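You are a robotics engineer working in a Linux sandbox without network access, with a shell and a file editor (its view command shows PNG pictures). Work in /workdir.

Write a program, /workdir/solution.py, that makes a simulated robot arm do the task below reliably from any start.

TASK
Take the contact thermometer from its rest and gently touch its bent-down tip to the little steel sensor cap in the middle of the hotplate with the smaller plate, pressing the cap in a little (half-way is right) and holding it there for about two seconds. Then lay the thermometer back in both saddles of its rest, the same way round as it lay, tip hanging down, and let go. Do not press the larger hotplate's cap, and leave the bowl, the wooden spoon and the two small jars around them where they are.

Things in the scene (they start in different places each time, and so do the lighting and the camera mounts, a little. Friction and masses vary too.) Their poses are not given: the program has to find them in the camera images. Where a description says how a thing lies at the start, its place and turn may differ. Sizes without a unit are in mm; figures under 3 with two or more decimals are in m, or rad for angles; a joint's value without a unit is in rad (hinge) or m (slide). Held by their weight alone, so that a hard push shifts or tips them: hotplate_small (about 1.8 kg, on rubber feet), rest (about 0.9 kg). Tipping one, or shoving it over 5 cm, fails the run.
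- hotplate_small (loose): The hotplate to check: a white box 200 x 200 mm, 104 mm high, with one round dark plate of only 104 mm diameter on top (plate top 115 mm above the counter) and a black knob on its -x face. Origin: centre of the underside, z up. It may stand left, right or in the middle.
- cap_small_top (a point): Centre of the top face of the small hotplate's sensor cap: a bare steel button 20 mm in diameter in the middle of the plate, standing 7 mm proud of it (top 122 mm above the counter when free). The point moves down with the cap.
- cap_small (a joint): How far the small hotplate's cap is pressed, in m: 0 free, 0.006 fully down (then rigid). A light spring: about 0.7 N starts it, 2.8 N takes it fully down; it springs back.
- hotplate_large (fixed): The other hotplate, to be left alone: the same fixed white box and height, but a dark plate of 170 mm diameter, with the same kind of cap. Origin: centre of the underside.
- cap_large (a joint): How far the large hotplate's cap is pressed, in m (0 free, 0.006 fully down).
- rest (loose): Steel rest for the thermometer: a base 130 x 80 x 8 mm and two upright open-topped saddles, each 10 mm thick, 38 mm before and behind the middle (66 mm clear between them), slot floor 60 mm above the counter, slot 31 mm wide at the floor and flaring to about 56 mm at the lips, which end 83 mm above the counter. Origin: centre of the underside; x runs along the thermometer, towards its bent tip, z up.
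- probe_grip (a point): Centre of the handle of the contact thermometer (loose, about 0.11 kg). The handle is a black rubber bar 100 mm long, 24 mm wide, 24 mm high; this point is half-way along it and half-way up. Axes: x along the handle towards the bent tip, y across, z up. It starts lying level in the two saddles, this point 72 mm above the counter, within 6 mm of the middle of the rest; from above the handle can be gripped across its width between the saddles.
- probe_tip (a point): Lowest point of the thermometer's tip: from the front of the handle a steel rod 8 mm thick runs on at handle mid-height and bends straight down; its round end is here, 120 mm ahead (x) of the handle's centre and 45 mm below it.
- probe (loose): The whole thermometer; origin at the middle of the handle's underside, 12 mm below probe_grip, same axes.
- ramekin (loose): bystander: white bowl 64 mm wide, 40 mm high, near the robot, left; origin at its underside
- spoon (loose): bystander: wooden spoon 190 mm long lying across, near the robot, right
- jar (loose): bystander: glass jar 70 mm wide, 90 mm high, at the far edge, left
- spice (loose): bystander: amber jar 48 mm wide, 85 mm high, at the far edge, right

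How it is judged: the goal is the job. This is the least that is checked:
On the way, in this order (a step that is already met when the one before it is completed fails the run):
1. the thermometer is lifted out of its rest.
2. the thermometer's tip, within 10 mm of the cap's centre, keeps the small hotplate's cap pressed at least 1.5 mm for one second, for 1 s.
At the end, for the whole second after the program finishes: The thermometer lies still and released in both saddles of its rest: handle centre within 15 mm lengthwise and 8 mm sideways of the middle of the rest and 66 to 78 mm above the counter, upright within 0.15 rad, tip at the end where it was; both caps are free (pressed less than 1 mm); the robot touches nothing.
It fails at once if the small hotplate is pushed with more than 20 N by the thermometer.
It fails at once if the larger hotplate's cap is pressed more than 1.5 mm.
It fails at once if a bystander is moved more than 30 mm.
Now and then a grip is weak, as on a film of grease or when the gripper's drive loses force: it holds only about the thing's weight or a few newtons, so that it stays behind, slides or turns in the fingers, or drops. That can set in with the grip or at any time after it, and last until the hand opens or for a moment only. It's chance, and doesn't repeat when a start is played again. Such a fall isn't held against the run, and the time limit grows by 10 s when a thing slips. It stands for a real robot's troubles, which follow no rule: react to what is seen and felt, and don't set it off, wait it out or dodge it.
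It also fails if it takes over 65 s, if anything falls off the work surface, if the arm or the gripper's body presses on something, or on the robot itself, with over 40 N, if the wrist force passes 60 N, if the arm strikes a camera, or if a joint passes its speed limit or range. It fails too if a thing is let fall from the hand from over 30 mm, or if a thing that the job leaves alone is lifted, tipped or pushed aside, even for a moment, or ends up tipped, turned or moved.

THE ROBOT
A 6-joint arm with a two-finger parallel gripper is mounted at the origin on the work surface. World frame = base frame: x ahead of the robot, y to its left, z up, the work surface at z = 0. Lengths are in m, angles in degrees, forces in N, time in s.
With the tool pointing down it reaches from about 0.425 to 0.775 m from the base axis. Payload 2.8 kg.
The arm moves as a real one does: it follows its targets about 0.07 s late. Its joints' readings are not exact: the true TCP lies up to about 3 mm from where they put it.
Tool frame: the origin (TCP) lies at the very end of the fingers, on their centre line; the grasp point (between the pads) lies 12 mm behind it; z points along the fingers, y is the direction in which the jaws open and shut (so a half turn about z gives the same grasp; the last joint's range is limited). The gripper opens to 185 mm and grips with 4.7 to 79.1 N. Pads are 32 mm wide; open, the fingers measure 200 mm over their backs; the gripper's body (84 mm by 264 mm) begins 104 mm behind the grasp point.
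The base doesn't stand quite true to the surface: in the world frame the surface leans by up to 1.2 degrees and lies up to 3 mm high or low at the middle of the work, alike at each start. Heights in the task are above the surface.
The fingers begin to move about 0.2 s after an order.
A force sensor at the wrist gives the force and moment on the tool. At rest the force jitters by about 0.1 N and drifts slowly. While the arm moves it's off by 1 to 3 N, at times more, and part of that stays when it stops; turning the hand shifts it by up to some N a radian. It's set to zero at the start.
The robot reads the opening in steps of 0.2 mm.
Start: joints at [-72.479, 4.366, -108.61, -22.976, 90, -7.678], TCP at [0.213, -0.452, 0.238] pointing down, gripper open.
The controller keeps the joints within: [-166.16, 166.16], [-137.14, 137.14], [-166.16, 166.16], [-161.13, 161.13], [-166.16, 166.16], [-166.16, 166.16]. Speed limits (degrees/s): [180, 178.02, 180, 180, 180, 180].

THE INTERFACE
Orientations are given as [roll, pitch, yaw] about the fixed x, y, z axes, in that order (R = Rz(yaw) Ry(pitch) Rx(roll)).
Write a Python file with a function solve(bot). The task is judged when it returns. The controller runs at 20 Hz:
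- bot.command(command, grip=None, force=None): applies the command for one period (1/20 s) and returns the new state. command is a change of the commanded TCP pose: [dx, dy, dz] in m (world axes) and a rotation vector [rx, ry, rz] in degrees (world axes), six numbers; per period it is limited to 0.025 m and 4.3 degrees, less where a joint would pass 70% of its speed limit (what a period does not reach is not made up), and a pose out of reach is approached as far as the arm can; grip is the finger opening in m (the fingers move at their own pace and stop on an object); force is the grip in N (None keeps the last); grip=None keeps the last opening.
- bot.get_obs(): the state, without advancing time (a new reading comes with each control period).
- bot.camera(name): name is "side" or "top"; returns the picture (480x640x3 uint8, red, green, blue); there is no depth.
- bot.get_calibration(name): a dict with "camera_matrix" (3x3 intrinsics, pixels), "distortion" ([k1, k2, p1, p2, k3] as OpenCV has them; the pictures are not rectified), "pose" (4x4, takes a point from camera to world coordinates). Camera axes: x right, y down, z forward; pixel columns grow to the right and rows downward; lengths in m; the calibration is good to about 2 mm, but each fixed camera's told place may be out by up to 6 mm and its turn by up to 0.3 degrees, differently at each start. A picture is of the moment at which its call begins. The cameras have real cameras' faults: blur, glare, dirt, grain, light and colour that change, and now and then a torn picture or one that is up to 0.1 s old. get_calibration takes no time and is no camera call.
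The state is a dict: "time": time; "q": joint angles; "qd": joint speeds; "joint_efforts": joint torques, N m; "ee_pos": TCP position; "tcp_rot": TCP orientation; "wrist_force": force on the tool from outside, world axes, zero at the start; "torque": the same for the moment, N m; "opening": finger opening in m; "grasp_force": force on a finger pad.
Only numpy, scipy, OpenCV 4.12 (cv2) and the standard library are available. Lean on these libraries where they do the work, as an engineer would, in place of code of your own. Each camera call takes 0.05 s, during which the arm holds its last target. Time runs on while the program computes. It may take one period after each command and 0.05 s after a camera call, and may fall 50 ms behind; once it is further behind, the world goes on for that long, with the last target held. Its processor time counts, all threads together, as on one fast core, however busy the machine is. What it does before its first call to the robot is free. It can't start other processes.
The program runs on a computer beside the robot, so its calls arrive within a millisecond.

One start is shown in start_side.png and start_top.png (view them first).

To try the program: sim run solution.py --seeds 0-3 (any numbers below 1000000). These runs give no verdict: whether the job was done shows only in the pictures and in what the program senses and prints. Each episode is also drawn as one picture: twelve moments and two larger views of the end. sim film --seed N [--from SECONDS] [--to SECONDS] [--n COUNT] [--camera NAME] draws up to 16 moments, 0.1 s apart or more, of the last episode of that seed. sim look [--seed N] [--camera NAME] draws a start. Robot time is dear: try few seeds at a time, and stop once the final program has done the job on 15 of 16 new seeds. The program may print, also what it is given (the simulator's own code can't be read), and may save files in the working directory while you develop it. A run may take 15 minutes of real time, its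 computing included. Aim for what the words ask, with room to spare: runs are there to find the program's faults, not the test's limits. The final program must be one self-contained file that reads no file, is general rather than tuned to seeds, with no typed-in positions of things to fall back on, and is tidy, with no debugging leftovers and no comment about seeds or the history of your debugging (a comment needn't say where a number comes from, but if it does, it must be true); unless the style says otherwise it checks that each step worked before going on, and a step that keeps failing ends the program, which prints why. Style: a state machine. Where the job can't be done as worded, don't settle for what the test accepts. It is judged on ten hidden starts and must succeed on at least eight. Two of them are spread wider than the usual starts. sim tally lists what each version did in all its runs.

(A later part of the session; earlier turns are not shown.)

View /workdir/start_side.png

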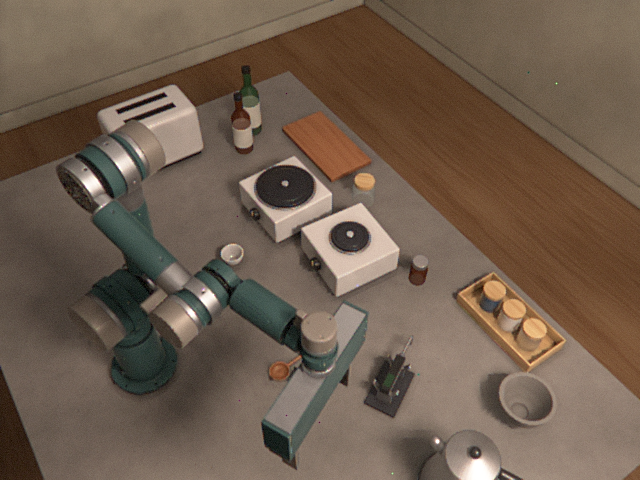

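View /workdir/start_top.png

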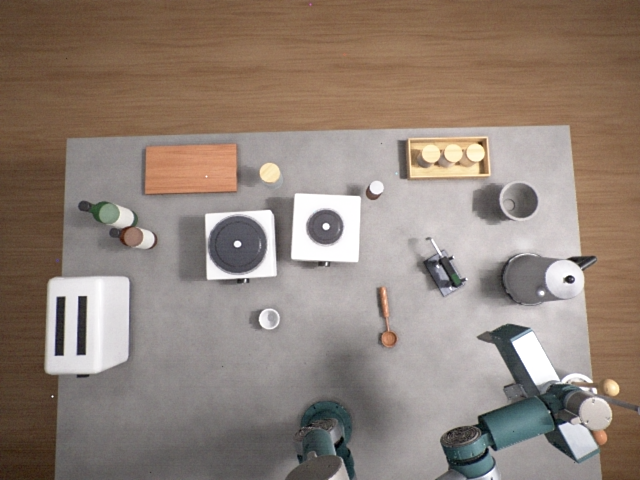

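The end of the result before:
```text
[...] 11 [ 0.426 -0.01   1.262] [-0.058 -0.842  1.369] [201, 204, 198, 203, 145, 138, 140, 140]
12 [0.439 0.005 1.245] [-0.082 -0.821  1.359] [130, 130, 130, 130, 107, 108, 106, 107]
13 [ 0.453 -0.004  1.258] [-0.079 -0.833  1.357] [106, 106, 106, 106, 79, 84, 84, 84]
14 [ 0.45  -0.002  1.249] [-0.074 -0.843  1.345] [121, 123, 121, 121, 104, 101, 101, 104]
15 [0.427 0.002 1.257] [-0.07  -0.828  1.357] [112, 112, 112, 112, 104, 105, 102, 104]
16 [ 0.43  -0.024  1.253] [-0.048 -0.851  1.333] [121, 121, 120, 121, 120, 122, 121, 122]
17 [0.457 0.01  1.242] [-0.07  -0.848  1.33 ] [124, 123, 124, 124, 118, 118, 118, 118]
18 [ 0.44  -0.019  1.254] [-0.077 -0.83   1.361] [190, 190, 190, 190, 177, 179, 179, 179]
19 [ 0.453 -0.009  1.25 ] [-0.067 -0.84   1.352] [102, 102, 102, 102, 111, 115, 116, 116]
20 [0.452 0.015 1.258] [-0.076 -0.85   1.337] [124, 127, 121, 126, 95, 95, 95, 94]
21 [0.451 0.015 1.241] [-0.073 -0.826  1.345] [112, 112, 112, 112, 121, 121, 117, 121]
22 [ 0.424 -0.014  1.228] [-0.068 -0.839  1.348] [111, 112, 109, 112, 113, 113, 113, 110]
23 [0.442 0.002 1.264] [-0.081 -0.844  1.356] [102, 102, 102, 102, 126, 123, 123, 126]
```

```bash
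cd /workdir; mv data/c0.pkl data/x; mv data/c1.pkl data/c0.pkl; mv data/x data/c1.pkl
cat > ex1.py <<'E'
import pickle,numpy as np,cv2
def proj(cal,P):
    T=np.linalg.inv(cal['pose']);P=np.asarray(P,float);c=P.reshape(-1,3)@T[:3,:3].T+T[:3,3]
    return cv2.projectPoints(c,np.zeros(3),np.zeros(3),cal['camera_matrix'],cal['distortion'])[0].reshape(P.shape[:-1]+(2,))
if __name__=='__main__':
  T=[];S=[];loc={}
  for s in range(24):
    d=pickle.load(open(f'data/c{s}.pkl','rb'))
    im=np.mean(d['top'],0).astype(np.float32)
    xs=np.arange(.42,.8,.003);ys=np.arange(-.55,.55,.003)
    X,Y=np.meshgrid(xs,ys,indexing='ij');uv=proj(d['top_cal'],np.dstack([X,Y,X*0+.08])).astype(np.float32)
    r=cv2.remap(im,uv[...,0],uv[...,1],1)
    g=np.log(r+5); gr=cv2.GaussianBlur(g[...,1]-(g[...,0]+g[...,2])/2,(0,0),2); gr-=cv2.GaussianBlur(gr,(0,0),10)
    gr[:,-25:]=0;gr[:,:25]=0
    i=np.unravel_index(gr.argmax(),gr.shape);p=np.array([X[i]+.04,Y[i],.05]);print(s,p,gr.max())
    for n,L in(('top',T),('side',S)):
        u=proj(d[n+'_cal'],p);im=np.mean(d[n],0).astype(np.float32)
        c=cv2.getRectSubPix(im,(90,90),tuple(u));c=255*(c/c.max())**.7
        L.append(cv2.resize(c,(320,320),interpolation=cv2.INTER_CUBIC).clip(0,255).astype(np.uint8)[...,::-1])
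  for n,L in(('top',T),('side',S)): cv2.imwrite(n+'_m.png',np.vstack([np.hstack(L[i:i+6]) for i in range(0,24,6)]))
E
python3 ex1.py
```

View /workdir/top_m.png

View /workdir/side_m.png

```text
0 [0.502 0.086 0.05 ] 0.101616114
1 [0.511 0.107 0.05 ] 0.20142116
2 [ 0.511 -0.292  0.05 ] 0.20799233
3 [0.508 0.245 0.05 ] 0.19339515
4 [ 0.577 -0.25   0.05 ] 0.32302934
5 [0.46 0.41 0.05] 0.10466676
6 [0.679 0.212 0.05 ] 0.2537116
7 [0.604 0.113 0.05 ] 0.24299523
8 [0.52  0.176 0.05 ] 0.26722562
9 [0.559 0.062 0.05 ] 0.15924808
10 [0.583 0.074 0.05 ] 0.20339154
11 [0.46  0.314 0.05 ] 0.056479502
12 [0.472 0.119 0.05 ] 0.26360235
13 [0.571 0.017 0.05 ] 0.16396415
14 [0.571 0.056 0.05 ] 0.19599827
15 [0.538 0.233 0.05 ] 0.15010335
16 [0.586 0.341 0.05 ] 0.2921708
17 [0.508 0.209 0.05 ] 0.240759
18 [ 0.541 -0.373  0.05 ] 0.2365877
19 [0.49  0.431 0.05 ] 0.24791351
20 [0.535 0.182 0.05 ] 0.2623338
21 [0.64  0.218 0.05 ] 0.2623318
22 [0.571 0.068 0.05 ] 0.22338766
23 [ 0.49  -0.094  0.05 ] 0.26683357
```

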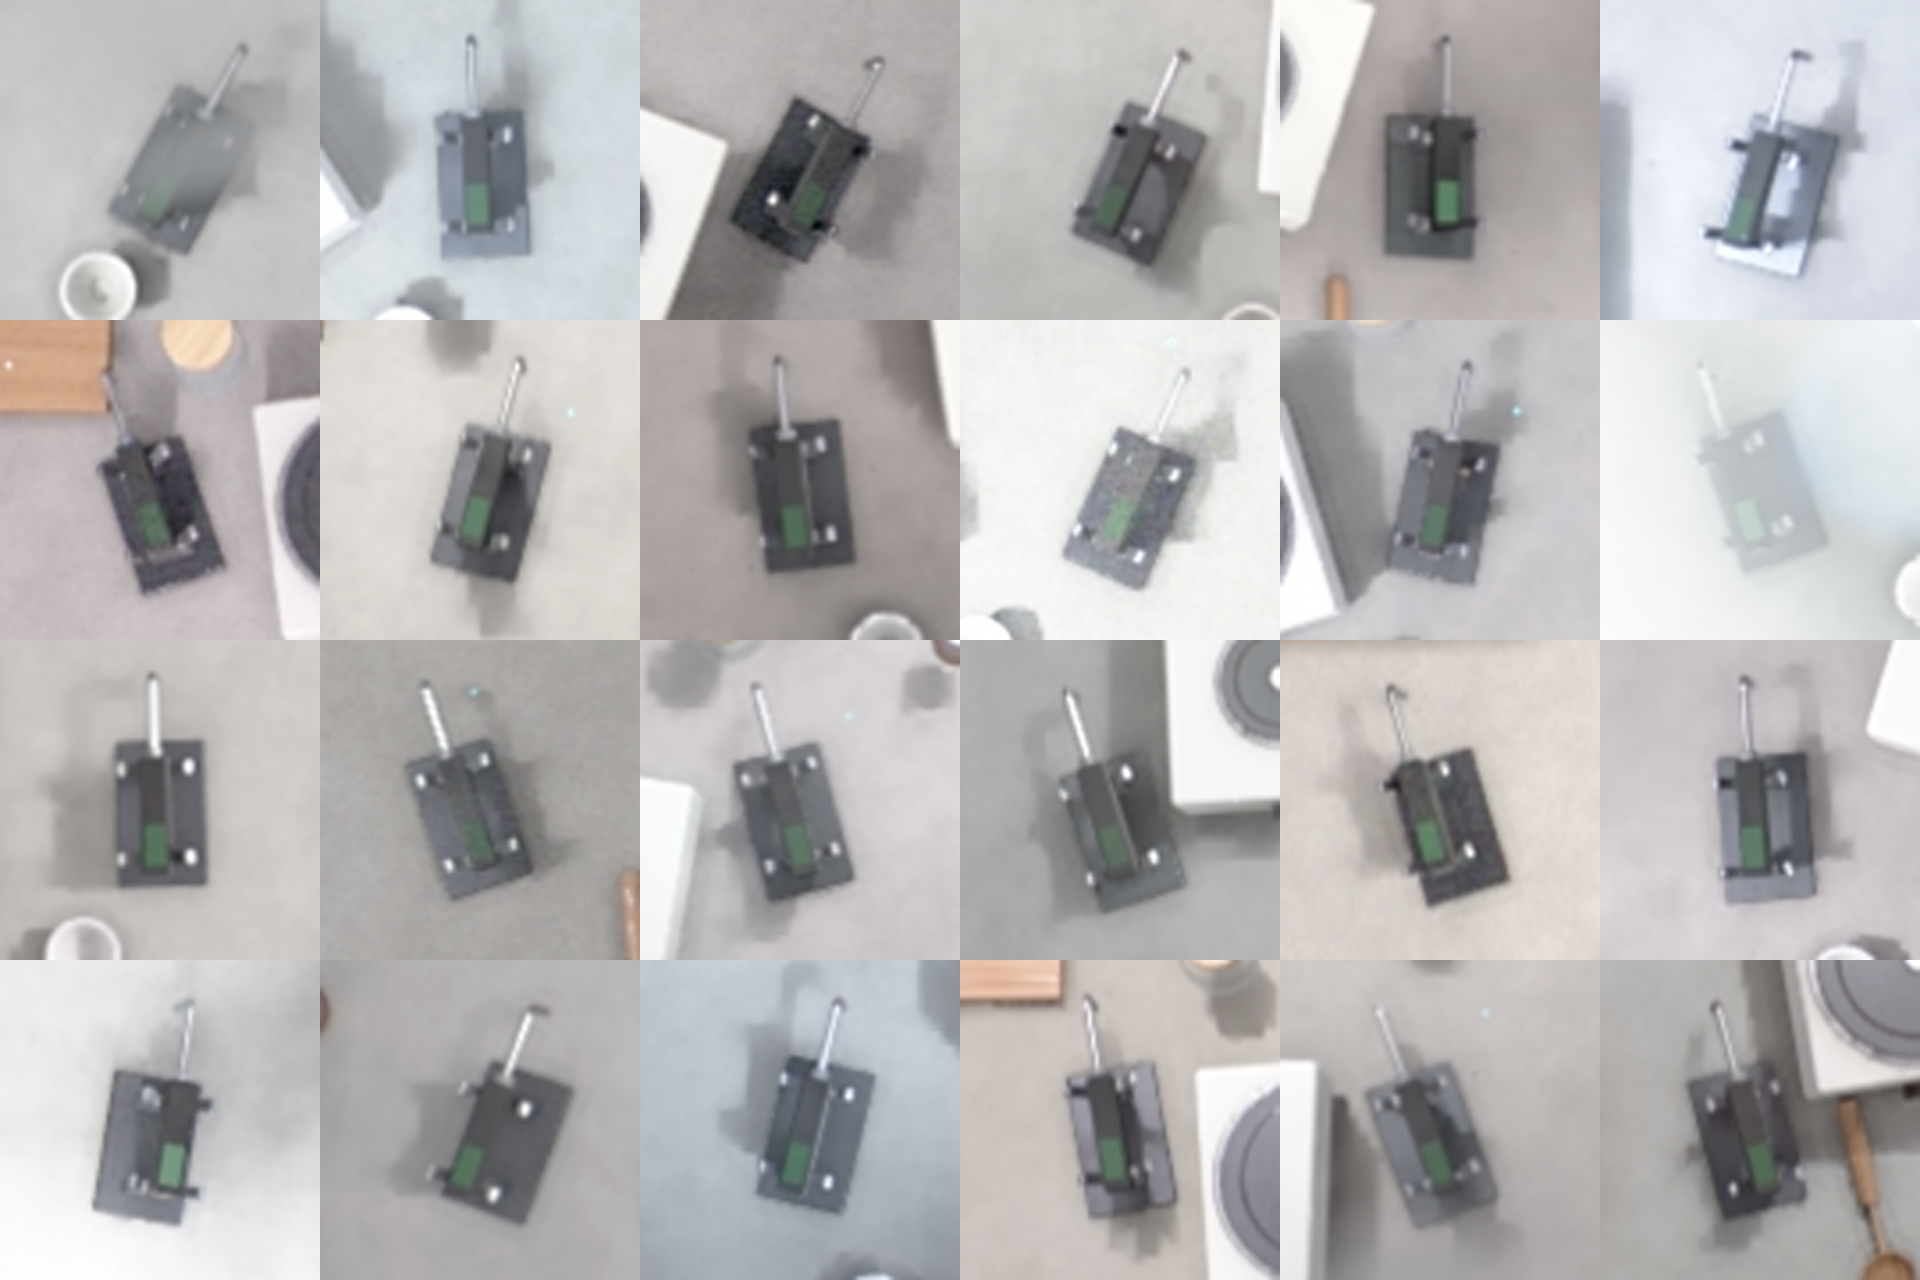

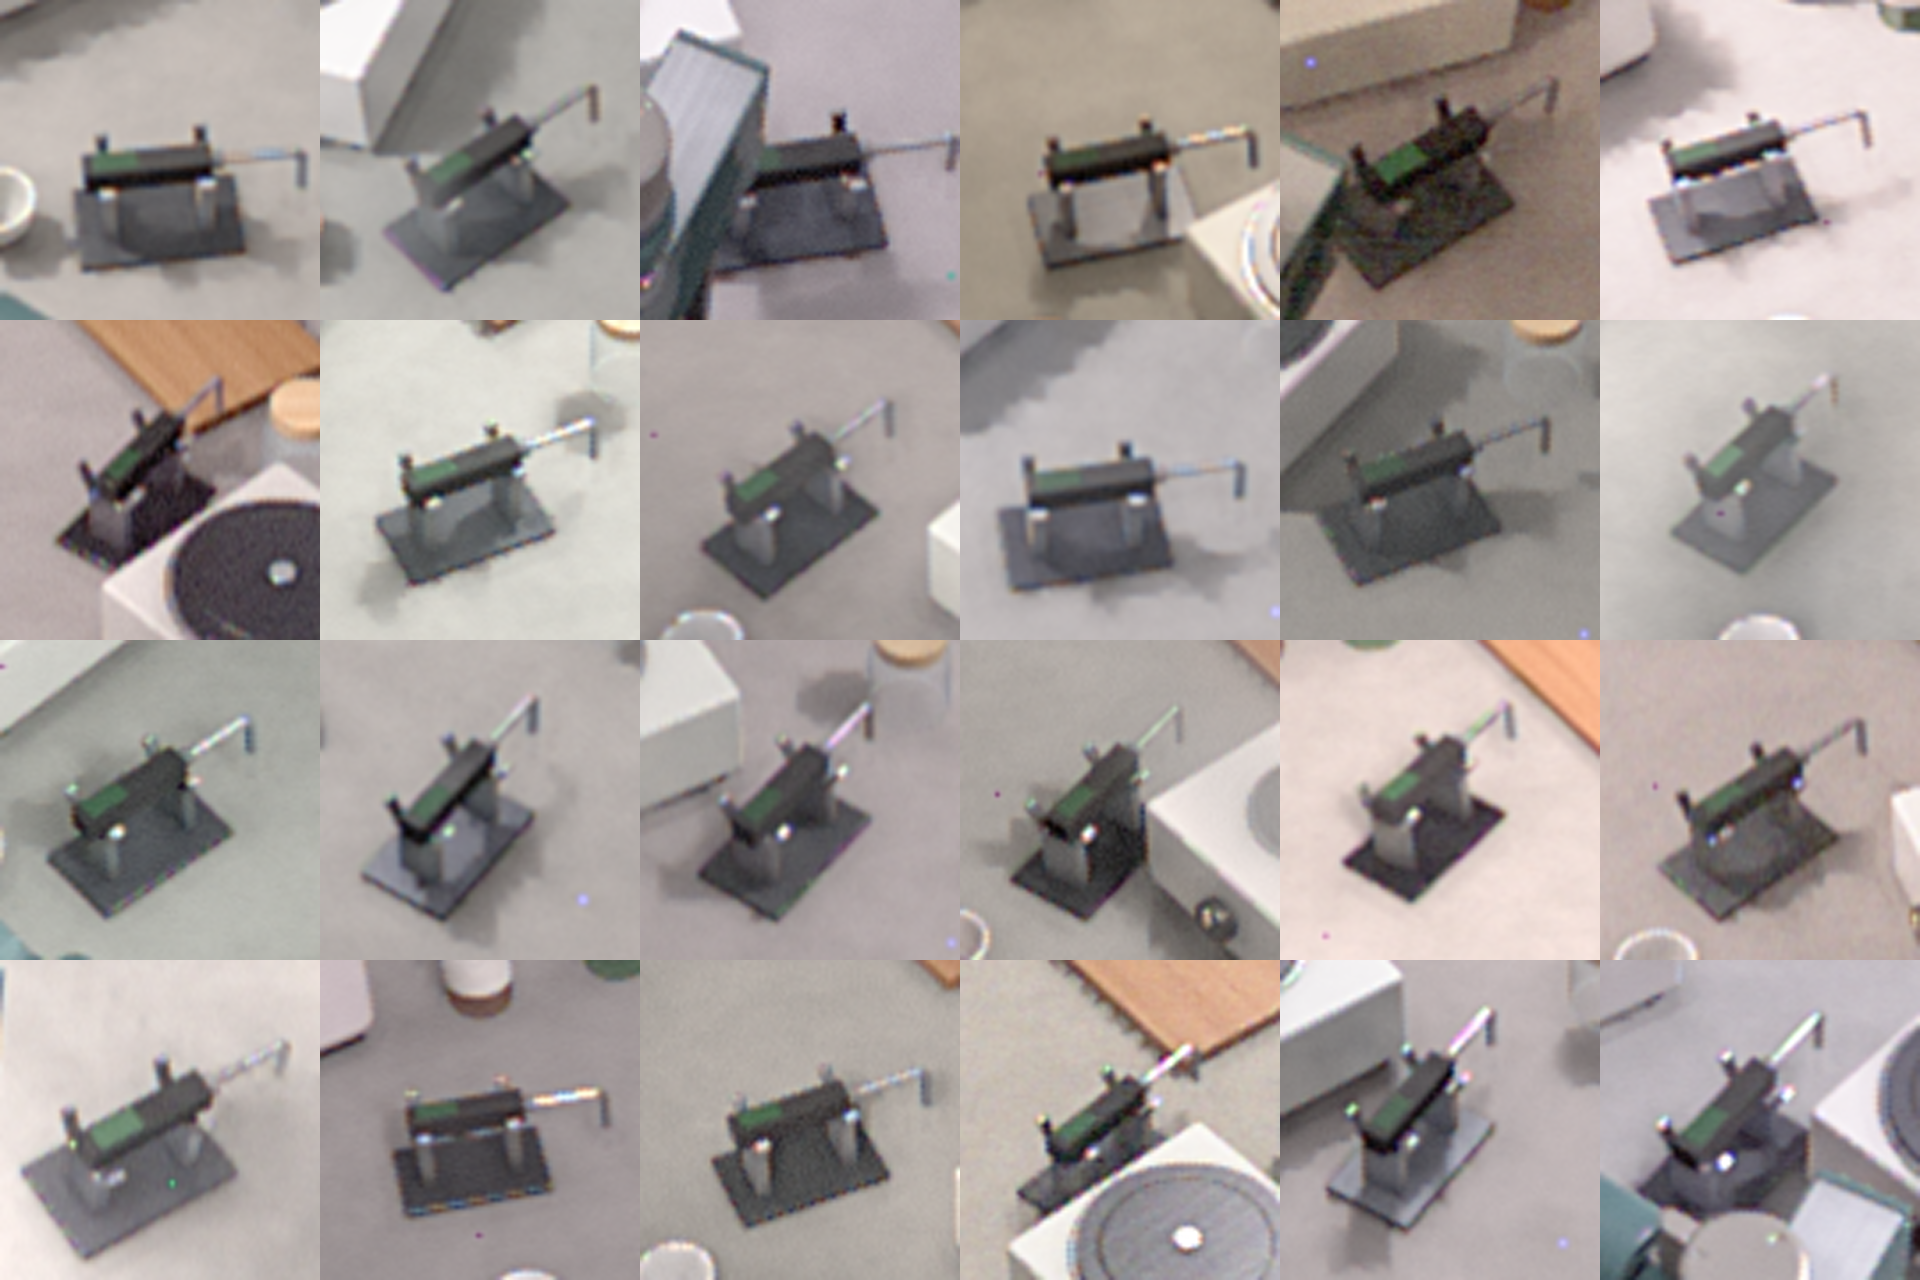

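```bash
cd /workdir; cat > vis.py <<'E'
import itertools
import cv2
import numpy as np
from scipy.spatial.transform import Rotation

cv2.setNumThreads(1)
X, Y, Z = np.eye(3)
SURFACE = (0.0, 0.0, 0.0)

def surface_z(x, y):
    return SURFACE[0] + SURFACE[1] * (x - 0.6) + SURFACE[2] * y

def unit(v):
    return v / np.linalg.norm(v, axis=-1, keepdims=True)

def pose(position, rotation=np.eye(3)):
    T = np.eye(4)
    T[:3, :3], T[:3, 3] = rotation, position
    return T

def turn(axis, angle):
    return Rotation.from_rotvec(np.asarray(axis) * angle).as_matrix()

def apply(T, points):
    return np.asarray(points) @ T[:3, :3].T + T[:3, 3]

def standing(x, y, yaw, height=0.0):
    up = unit(np.array([-SURFACE[1], -SURFACE[2], 1.0]))
    lean = Rotation.from_rotvec(np.cross(Z, up)).as_matrix()
    return pose(np.array([x, y, surface_z(x, y)]) + height * up, lean @ turn(Z, yaw))

GREY, GREEN = 0, 1

class View:
    def __init__(self, frames, calibration):
        rgb = np.mean(frames, axis=0, dtype=np.float32)
        self.rgb = rgb
        grey = rgb.mean(axis=2)
        green = rgb[..., 1] - (rgb[..., 0] + rgb[..., 2]) / 2
        self.layers = np.dstack([self._contrast(grey, 0.5, 4.0), self._contrast(green, 0.7, 3.0)])
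        self.K, self.dist = np.array(calibration["camera_matrix"]), np.array(calibration["distortion"])
        self.pose = np.array(calibration["pose"], float)

    @staticmethod
    def _contrast(image, blur, floor):
        detail = cv2.GaussianBlur(image, (0, 0), blur) - cv2.GaussianBlur(image, (0, 0), 8)
        return detail / (np.sqrt(cv2.GaussianBlur(detail ** 2, (0, 0), 8)) + floor)

    def project(self, points):
        c = (points - self.pose[:3, 3]).astype(np.float32) @ self.pose[:3, :3].astype(np.float32)
        x, y = c[..., 0] / c[..., 2], c[..., 1] / c[..., 2]
        k1, k2, p1, p2, k3 = map(float, self.dist)
        r2 = x * x + y * y
        radial = 1 + r2 * (k1 + r2 * (k2 + r2 * k3))
        u = x * radial + 2 * p1 * x * y + p2 * (r2 + 2 * x * x)
        v = y * radial + 2 * p2 * x * y + p1 * (r2 + 2 * y * y)
        (fx, _, cx), (_, fy, cy) = self.K[:2].tolist()
        return fx * u + cx, fy * v + cy

    def sample(self, points):
        u, v = (a.reshape(len(points), -1) for a in self.project(points))
        return cv2.remap(self.layers, u, v, cv2.INTER_LINEAR).reshape(points.shape[:-1] + (2,))

def blocked(eye, points, boxes):
    hit = np.zeros(points.shape[:-1], bool)
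    for T, low, high in boxes:
        inv = np.linalg.inv(T)
        p = apply(inv, points)
        ray = apply(inv, eye) - p + 1e-9
        a, b = (np.array(low) - p) / ray, (np.array(high) - p) / ray
        near, far = np.minimum(a, b).max(axis=-1), np.maximum(a, b).min(axis=-1)
        hit |= far > np.maximum(near, 0) + 0.003
    return hit

STEP = 0.0025
ALONG = np.linspace(0.1, 0.9, 4)[:, None]

class Sketch:
    """Short strokes: pairs of points (inner, outer) whose brightness should differ."""
    def __init__(self, view, T):
        self.view, self.T = view, T
        self.eye = apply(np.linalg.inv(T), view.pose[:3, 3])
        self.strokes = []

    def line(self, a, b, inside, offsets=(-STEP, STEP), sign=0, layer=GREY, weight=1.0, piece=0.02):
        a, b = np.array(a, float), np.array(b, float)
        normal = unit(np.cross(b - a, self.eye - a))
        normal *= np.sign(normal @ (a - inside) + 1e-12)
        knots = np.linspace(a, b, max(1, round(np.linalg.norm(b - a) / piece)) + 1)
        for p, q in zip(knots, knots[1:]):
            mid = p + ALONG * (q - p)
            self.strokes.append((mid, [mid + o * normal for o in offsets], sign, layer, weight))

    def loop(self, corners, **style):
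        for a, b in zip(corners, np.roll(corners, 1, axis=0)):
            self.line(a, b, np.mean(corners, axis=0), **style)

    def rectangle(self, x0, x1, half, z, **style):
        self.loop(np.array([[x0, -half, z], [x1, -half, z], [x1, half, z], [x0, half, z]]), **style)

    def circle(self, radius, z, arcs, sign=0, weight=1.0):
        for k in range(arcs):
            angle = (k + ALONG) * 2 * np.pi / arcs
            radial = np.cos(angle) * X + np.sin(angle) * Y
            mid = radius * radial + z * Z
            normal = unit(np.cross(np.cross(Z, radial), mid - self.eye))
            normal *= np.sign(np.sum(normal * radial, axis=1, keepdims=True))
            self.strokes.append((mid, [mid - STEP * normal, mid + STEP * normal], sign, GREY, weight))

    def outline(self, low, high, **style):
        bounds = np.array([low, high], float)
        facing = np.array([self.eye < bounds[0], self.eye > bounds[1]])
        for k, (s, t) in itertools.product(range(3), np.ndindex(2, 2)):
            i, j = (k + 1) % 3, (k + 2) % 3
            if facing[s, i] != facing[t, j]:
                ends = bounds.copy()
                ends[:, i], ends[:, j] = bounds[s, i], bounds[t, j]
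                if np.linalg.norm(ends[1] - ends[0]) > 0.015:
                    self.line(*ends, bounds.mean(axis=0), **style)

    def rod(self, a, b, **style):
        for side in (-0.0065, 0.0065):
            self.line(a, b, np.zeros(3), offsets=(0, side), **style)

    def finish(self, boxes=()):
        mid, pairs, sign, layer, weight = (np.array(c) for c in zip(*self.strokes))
        seen = blocked(self.view.pose[:3, 3], apply(self.T, mid), boxes).sum(axis=1) <= 1
        self.pairs, self.sign, self.layer, self.weight = pairs[seen], sign[seen], layer[seen], weight[seen]
        return self

    def responses(self, poses):
        points = self.pairs.reshape(-1, 3) @ poses[:, :3, :3].transpose(0, 2, 1) + poses[:, None, :3, 3]
        values = self.view.sample(points).reshape((len(poses),) + self.pairs.shape[:-1] + (2,))
        step = (values[:, :, 1] - values[:, :, 0]).mean(axis=2)
        step = np.where(self.layer == GREY, step[..., GREY], step[..., GREEN])
        step = np.where(self.sign == 0, np.abs(step), step * self.sign)
        return np.arcsinh(2 * step)

    def score(self, poses):
        if not len(self.pairs):
            return np.zeros(len(poses))
        return self.responses(poses) @ self.weight

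HANDLE = ([-0.05, -0.012, -0.012], [0.05, 0.012, 0.012])
ELBOW, TIP = np.array([0.12, 0, 0]), np.array([0.12, 0, -0.045])
REST_BASE = ([-0.065, -0.04, 0], [0.065, 0.04, 0.008])
SADDLES = [([x - 0.005, -0.02, 0], [x + 0.005, 0.02, 0.06]) for x in (-0.038, 0.038)]
STOVE = ([-0.1, -0.1, 0], [0.1, 0.1, 0.104])
DISPLAY = (-0.043, -0.011, 0.009, 0.0125)

def probe_sketch(view, T, boxes=()):
    s = Sketch(view, T)
    s.outline(*HANDLE, sign=1)
    s.rectangle(*DISPLAY, sign=-1, layer=GREEN, piece=0.016)
    s.rod(0.056 * X, ELBOW - 0.002 * X, piece=0.016, weight=0.7)
    s.rod(ELBOW - 0.004 * Z, TIP + 0.002 * Z, piece=0.014, weight=0.7 * np.linalg.norm(unit(s.eye)[:2]))
    return s.finish([(T, *HANDLE), *boxes])

def rest_sketch(view, T, boxes=()):
    s = Sketch(view, T)
    s.outline(*REST_BASE)
    return s.finish([(T, *b) for b in SADDLES] + [(T @ pose(0.072 * Z), *HANDLE), *boxes])

def stove_sketch(view, T, radius, boxes=()):
    s = Sketch(view, T)
    s.rectangle(-0.1, 0.1, 0.1, 0.104, piece=0.05, weight=0.7)
    s.circle(radius, 0.110, 16, sign=1)
    s.circle(0.010, 0.1195, 6, sign=-1, weight=1.5)
    return s.finish(boxes)

def displaced(T, deltas):
    """Poses T moved by (dx, dy, dz, rx, ry, rz) in its own axes."""
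    D = np.tile(np.eye(4), (len(deltas), 1, 1))
    D[:, :3, :3], D[:, :3, 3] = Rotation.from_rotvec(deltas[:, 3:6]).as_matrix(), deltas[:, :3]
    return T @ D

def maximise(score, spread, rounds=10, size=150):
    """Cross-entropy search about zero; score takes a batch of parameter rows."""
    rng = np.random.default_rng(0)
    spread = np.array(spread, float)
    best, cov = np.zeros(len(spread)), np.eye(len(spread))
    for k in range(rounds):
        tries = rng.multivariate_normal(best, cov, size * (4 if k == 0 else 1), method="cholesky")
        tries[0] = best
        values = score(tries * spread)
        elite = tries[np.argsort(-values)[:size // 8]]
        best = elite[0]
        cov = 0.25 * cov + 0.75 * np.cov(elite.T) + 1e-6 * np.eye(len(spread))
    return best * spread, values.max()

def fit(sketches, T, spread, **effort):
    delta, value = maximise(lambda d: sum(s.score(displaced(T, d)) for s in sketches), spread, **effort)
    return displaced(T, delta[None])[0], value / max(sum(s.weight.sum() for s in sketches), 1e-9)

CELL = 0.003
def plan_view(view, height):
    x, y = np.meshgrid(np.arange(0.25, 0.95, CELL), np.arange(-0.7, 0.7, CELL), indexing="ij")
    points = np.dstack([x, y, surface_z(x, y) + height])
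    return points, view.sample(points)

def peaks(response, points, count):
    top = (response == cv2.dilate(response, np.ones((15, 15))))
    order = np.argsort(-response[top])[:count]
    return points[top][order]

def disc(radius):
    r = np.hypot(*np.mgrid[-35:36, -35:36]) * CELL
    k = np.clip((radius - r) / CELL + 0.5, 0, 1).astype(np.float32)
    return k

def ring_kernel(radius, width):
    inner, outer = disc(radius) - disc(radius - width), disc(radius + width) - disc(radius)
    return outer / outer.sum() - inner / inner.sum()

def yaw_scan(score, T, span):
    d = np.zeros((int(span / 0.05), 6))
    d[:, 5] = np.linspace(-span / 2, span / 2, len(d))
    poses = displaced(T, d)
    return poses[score(poses).argmax()]

def find_stove(view, radius):
    points, plan = plan_view(view, 0.113)
    response = cv2.filter2D(plan[..., GREY], -1, ring_kernel(radius, 0.007) - 0.5 * ring_kernel(0.01, 0.007))
    found = []
    for x, y, _ in peaks(response, points, 3):
        T = standing(x, y, 0)
        T = yaw_scan(stove_sketch(view, T, radius).score, T, np.pi / 2)
        found.append(fit([stove_sketch(view, T, radius)], T, [.002, .002, 0, 0, 0, .03], rounds=5, size=64))
    return sorted(found, key=lambda f: -f[1])

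def find_rest(view):
    points, plan = plan_view(view, 0.084)
    response = cv2.filter2D(plan[..., GREEN], -1, -ring_kernel(0.013, 0.012))
    found = []
    centre = (DISPLAY[0] + DISPLAY[1]) / 2
    for x, y, _ in peaks(response, points, 6):
        starts = [standing(x - centre * np.cos(a), y - centre * np.sin(a), a) for a in np.arange(0, 6.28, 0.26)]
        for T in starts:
            lying = pose(0.072 * Z)
            a, b = rest_sketch(view, T), probe_sketch(view, T @ lying)
            d = np.array([[dx, dy, 0, 0, 0, r] for dx in (-.004, 0, .004) for dy in (-.003, 0, .003) for r in (-.09, -.03, .03, .09)])
            P = displaced(T, d)
            v = (a.score(P) + b.score(P @ lying)) / (a.weight.sum() + b.weight.sum())
            found.append((P[v.argmax()], v.max()))
    return sorted(found, key=lambda f: -f[1])
E
cat > ex2.py <<'E'
from vis import *
import pickle,time
np.set_printoptions(precision=4,suppress=True,linewidth=160)
def draw(view,items,centre,size=90,out=320):
    u,v=view.project(np.array([centre]));u,v=float(u[0]),float(v[0])
    c=cv2.getRectSubPix(view.rgb,(size,size),(u,v));c=255*(c/c.max())**.7
    c=np.ascontiguousarray(cv2.resize(c,(out,out),interpolation=cv2.INTER_CUBIC).clip(0,255).astype(np.uint8)[...,::-1])
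    for s,T in items:
        P=s.pairs.mean(1) if True else 0
        w=np.linalg.norm(s.pairs[:,0,0]-s.pairs[:,1,0],axis=1)>.006
        P[w]=s.pairs[w,0]
        a,b=view.project(apply(T,P.reshape(-1,3)))
        for x,y in zip(a,b): c[int(np.clip((y-v+size/2)*out/size,0,out-1)):,int(np.clip((x-u+size/2)*out/size,0,out-1)):][:2,:2]=(0,0,255)
    return c
def mont(L,name,n=6):
    L=L+[L[0]*0]*(-len(L)%n);cv2.imwrite(name,np.vstack([np.hstack(L[i:i+n]) for i in range(0,len(L),n)]))
def yaw(T): return np.degrees(np.arctan2(T[1,0],T[0,0]))
def ray(view,p): return view.pose[:3,3],unit(p-view.pose[:3,3])
def tri(rs):
    A=sum(np.eye(3)-np.outer(d,d) for o,d in rs);b=sum((np.eye(3)-np.outer(d,d))@o for o,d in rs);return np.linalg.solve(A,b)
if __name__=='__main__':
  A=[];B=[];C=[];Z3=[]
  for s in range(24):
    d=pickle.load(open(f'data/c{s}.pkl','rb'));t=time.process_time()
    top,side=View(d['top'],d['top_cal']),View(d['side'],d['side_cal'])
    sm,lg=find_stove(top,.052),find_stove(top,.085);t1=time.process_time()
    r=find_rest(top);t2=time.process_time()
    R,vr=fit([rest_sketch(top,r[0][0])],r[0][0],[.003,.003,0,0,0,.04])
    P=r[0][0]@pose(.072*Z);P,vp=fit([probe_sketch(top,P)],P,[.003,.003,0,0,0,.04])
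    print(s,'sm',np.array([f[1] for f in sm]).round(2),'lg',np.array([f[1] for f in lg]).round(2),'rest',np.array([f[1] for f in r[:4]]).round(2),'%.2f %.2f'%(vr,vp),(apply(np.linalg.inv(R),P[:3,3])*1e3).round(1),'%.1f %.1f'%(yaw(R),yaw(P)-yaw(R)),'t %.2f %.2f'%(t1-t,t2-t1),sm[0][0][:2,3])
    A.append(draw(top,[(rest_sketch(top,R),R),(probe_sketch(top,P),P)],apply(P,.03*X)))
    for T,rad in((sm[0][0],.052),(lg[0][0],.085)):
        S,v=fit([stove_sketch(side,T,rad)],T,[.008,.008,0,0,0,.01])
        q=tri([ray(top,apply(T,.115*Z)),ray(side,apply(S,.115*Z))]);Z3.append([*q[:2],q[2]-.115,v])
        if rad<.06:B.append(draw(side,[(stove_sketch(side,S,rad),S)],apply(S,.1*Z),120))
    S,v=fit([probe_sketch(side,P)],P,[.008,.008,0,0,0,.01]);C.append(draw(side,[(probe_sketch(side,S),S)],S[:3,3]))
    q=tri([ray(top,P[:3,3]),ray(side,S[:3,3])]);Z3.append([*q[:2],q[2]-.072,v])
  mont(A,'top_m.png');mont(B[:12]+C[:12],'side_m.png');Z3=np.array(Z3);print(Z3[:,2:].reshape(-1,6))
  from scipy.optimize import least_squares
  f=lambda p:p[0]+p[1]*(Z3[:,0]-.6)+p[2]*Z3[:,1]-Z3[:,2]
  o=least_squares(f,[0,0,0],loss='soft_l1',f_scale=.003);print(o.x,np.std(o.fun))
E
python3 ex2.py
```

View /workdir/top_m.png

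View /workdir/side_m.png

```text
0 sm [1.58 1.15 0.91] lg [1.82 1.03 0.55] rest [0.76 0.58 0.57 0.57] 1.30 0.69 [-5.1 -2.  72. ] -29.0 0.8 t 0.24 0.34 [ 0.5356 -0.3704]
1 sm [1.62 1.   0.93] lg [1.7  1.06 0.52] rest [1.08 1.02 0.67 0.59] 1.53 1.00 [ 5.7 -2.3 72. ] 2.5 0.6 t 0.12 0.34 [0.4916 0.3478]
2 sm [1.57 1.09 0.92] lg [1.8  1.13 0.58] rest [0.81 0.68 0.59 0.55] 1.46 0.85 [-0.1 -7.8 72. ] -28.7 3.3 t 0.11 0.34 [ 0.4629 -0.0923]
3 sm [1.45 1.1  0.77] lg [1.75 1.03 0.55] rest [1.21 0.88 0.63 0.6 ] 1.53 1.16 [ 0.8 -0.4 72. ] -21.4 1.3 t 0.11 0.35 [ 0.5011 -0.2259]
4 sm [1.59 1.06 0.88] lg [1.7  1.11 0.5 ] rest [1.25 1.17 0.66 0.62] 1.68 1.13 [ 4.5 -1.2 72. ] -0.6 -1.6 t 0.12 0.35 [ 0.6392 -0.0635]
5 sm [1.51 1.04 0.85] lg [1.79 0.96 0.53] rest [1.13 0.84 0.79 0.75] 1.23 1.43 [ 5.2  1.1 72. ] -14.1 0.1 t 0.13 0.38 [ 0.5777 -0.3077]
6 sm [1.71 1.02 0.94] lg [1.73 1.09 0.54] rest [0.99 0.67 0.63 0.61] 1.64 0.69 [ 7.1 -1.6 72. ] 20.1 1.0 t 0.14 0.38 [ 0.5622 -0.2586]
7 sm [1.56 1.02 0.79] lg [1.67 1.07 0.57] rest [1.09 0.78 0.68 0.61] 1.65 0.97 [-0.2 -2.1 72. ] -12.6 -1.2 t 0.13 0.37 [ 0.5441 -0.3961]
8 sm [1.68 1.   0.86] lg [1.82 1.14 0.52] rest [0.88 0.58 0.56 0.55] 1.52 0.79 [-6.2  3.5 72. ] 8.2 1.6 t 0.14 0.38 [ 0.6684 -0.0338]
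9 sm [1.77 1.01 0.72] lg [1.61 0.96 0.6 ] rest [0.66 0.64 0.63 0.61] 1.63 0.53 [ 8.5 -3.4 72. ] -24.7 0.8 t 0.12 0.37 [ 0.5839 -0.3145]
10 sm [1.54 1.06 0.95] lg [1.74 1.03 0.48] rest [0.88 0.81 0.77 0.65] 1.50 0.80 [ 5.9 -2.2 72. ] -8.1 -0.8 t 0.12 0.36 [ 0.6077 -0.2805]
11 sm [1.71 1.03 0.74] lg [1.85 0.97 0.68] rest [1.09 0.86 0.58 0.55] 1.31 0.98 [-1.5  2.  72. ] 20.2 -0.8 t 0.12 0.37 [0.6598 0.0507]
12 sm [1.81 1.   0.89] lg [1.76 1.08 0.62] rest [1.15 1.05 0.78 0.63] 1.58 0.96 [-2.6  0.2 72. ] 3.1 -2.2 t 0.12 0.36 [ 0.5801 -0.2436]
13 sm [1.67 1.1  0.85] lg [2.   1.07 0.55] rest [1.11 0.75 0.55 0.5 ] 1.21 1.20 [-0.8 -1.5 72. ] 18.1 0.8 t 0.12 0.35 [ 0.4782 -0.3035]
14 sm [1.62 1.02 0.85] lg [1.78 1.11 0.55] rest [1.04 0.63 0.63 0.6 ] 1.57 0.92 [-4.6  0.4 72. ] 16.7 -1.6 t 0.12 0.35 [0.49   0.2552]
15 sm [1.83 1.1  0.88] lg [1.92 1.18 0.54] rest [0.8  0.7  0.65 0.63] 0.96 1.02 [ 4.1  0.7 72. ] 21.9 -4.3 t 0.13 0.35 [0.6361 0.0874]
16 sm [1.78 1.02 0.85] lg [1.8  1.18 0.66] rest [0.96 0.74 0.68 0.59] 1.73 1.07 [ 5.5  4.8 72. ] 16.6 -0.4 t 0.12 0.36 [ 0.4883 -0.1061]
17 sm [1.52 0.97 0.88] lg [1.65 1.13 0.49] rest [1.09 1.06 0.83 0.66] 1.56 1.27 [ 8.2 -0.8 72. ] 6.1 -2.3 t 0.12 0.35 [ 0.6316 -0.0077]
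18 sm [1.79 0.92 0.9 ] lg [1.74 1.1  0.58] rest [1.14 1.09 0.98 0.64] 1.84 1.34 [ 5.4 -3.2 72. ] -8.5 0.6 t 0.11 0.35 [0.5222 0.0204]
19 sm [1.59 1.12 0.87] lg [1.83 1.01 0.51] rest [1.36 0.82 0.7  0.64] 1.52 1.30 [ 0.2 -0.5 72. ] -18.6 -0.7 t 0.12 0.35 [ 0.465  -0.4016]
20 sm [1.74 1.04 0.85] lg [1.8  1.11 0.52] rest [0.91 0.77 0.67 0.63] 1.51 0.99 [-4.2  3.3 72. ] -13.1 -1.9 t 0.12 0.35 [ 0.6649 -0.0806]
21 sm [1.52 1.13 0.89] lg [1.82 1.04 0.54] rest [1.07 0.84 0.72 0.63] 1.27 1.22 [-3.2 -0.5 72. ] 9.7 0.4 t 0.11 0.34 [ 0.6236 -0.3402]
22 sm [1.75 1.   0.92] lg [1.69 1.18 0.55] rest [1.16 0.82 0.55 0.55] 1.27 1.15 [ 0.2 -1.4 72. ] 19.9 0.7 t 0.12 0.34 [0.5186 0.2683]
23 sm [1.69 1.06 0.84] lg [1.85 1.15 0.55] rest [0.9  0.63 0.61 0.56] 1.21 0.78 [-0.7  0.1 72. ] 16.5 -1.6 t 0.11 0.34 [0.4588 0.1789]
[[-0.0107  1.5482 -0.0104  1.6417 -0.0079  1.4305]
 [-0.0157  1.425  -0.0272  0.6548 -0.0169  1.5041]
 [ 0.0059  1.7669  0.0083  1.5785  0.0143  1.2817]
 [-0.0035  0.9418 -0.0034  1.3985 -0.0023  1.4132]
 [-0.0005  1.541  -0.0003  1.5095 -0.003   1.3987]
 [ 0.0002  1.7266  0.0053  1.6269  0.0087  1.5095]
 [ 0.0077  1.5213  0.0106  1.6465  0.0122  1.2987]
 [ 0.0008  1.8166  0.0073  1.5821  0.0074  1.379 ]
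 [-0.0118  1.6336 -0.0114  1.9178 -0.0144  1.4663]
 [-0.004   1.6264 -0.0046  1.777   0.0004  1.3343]
 [ 0.0072  1.5086  0.0107  1.4851  0.0115  1.3171]
 [ 0.0106  1.4678  0.0069  1.6356  0.0128  1.5342]
 [-0.0027  1.617  -0.0043  1.6413 -0.0059  1.6196]
 [-0.0115  1.3186 -0.0097  1.9753 -0.0087  1.4751]
 [-0.0078  1.5564 -0.0095  1.8397 -0.0086  1.5451]
 [-0.0074  1.3231 -0.0079  1.7897 -0.0086  1.3895]
 [ 0.0047  1.5259  0.0023  1.5605  0.0017  1.4161]
 [-0.0044  1.4309 -0.009   1.4103 -0.0054  1.4978]
 [ 0.0086  1.6116  0.0121  1.5112  0.0031  1.4821]
 [-0.0104  1.8651 -0.0061  1.77    0.0051  1.5088]
 [ 0.0001  1.5761  0.0001  1.5747 -0.0028  1.4125]
 [-0.0195  1.607  -0.0196  1.9561 -0.0213  1.4249]
 [ 0.0045  1.7269  0.0001  1.9547  0.005   1.5832]
 [-0.0084  1.6481 -0.0045  1.8293 -0.007   1.5435]]
[-0.0005  0.0346  0.0052] 0.009032284227399252
```

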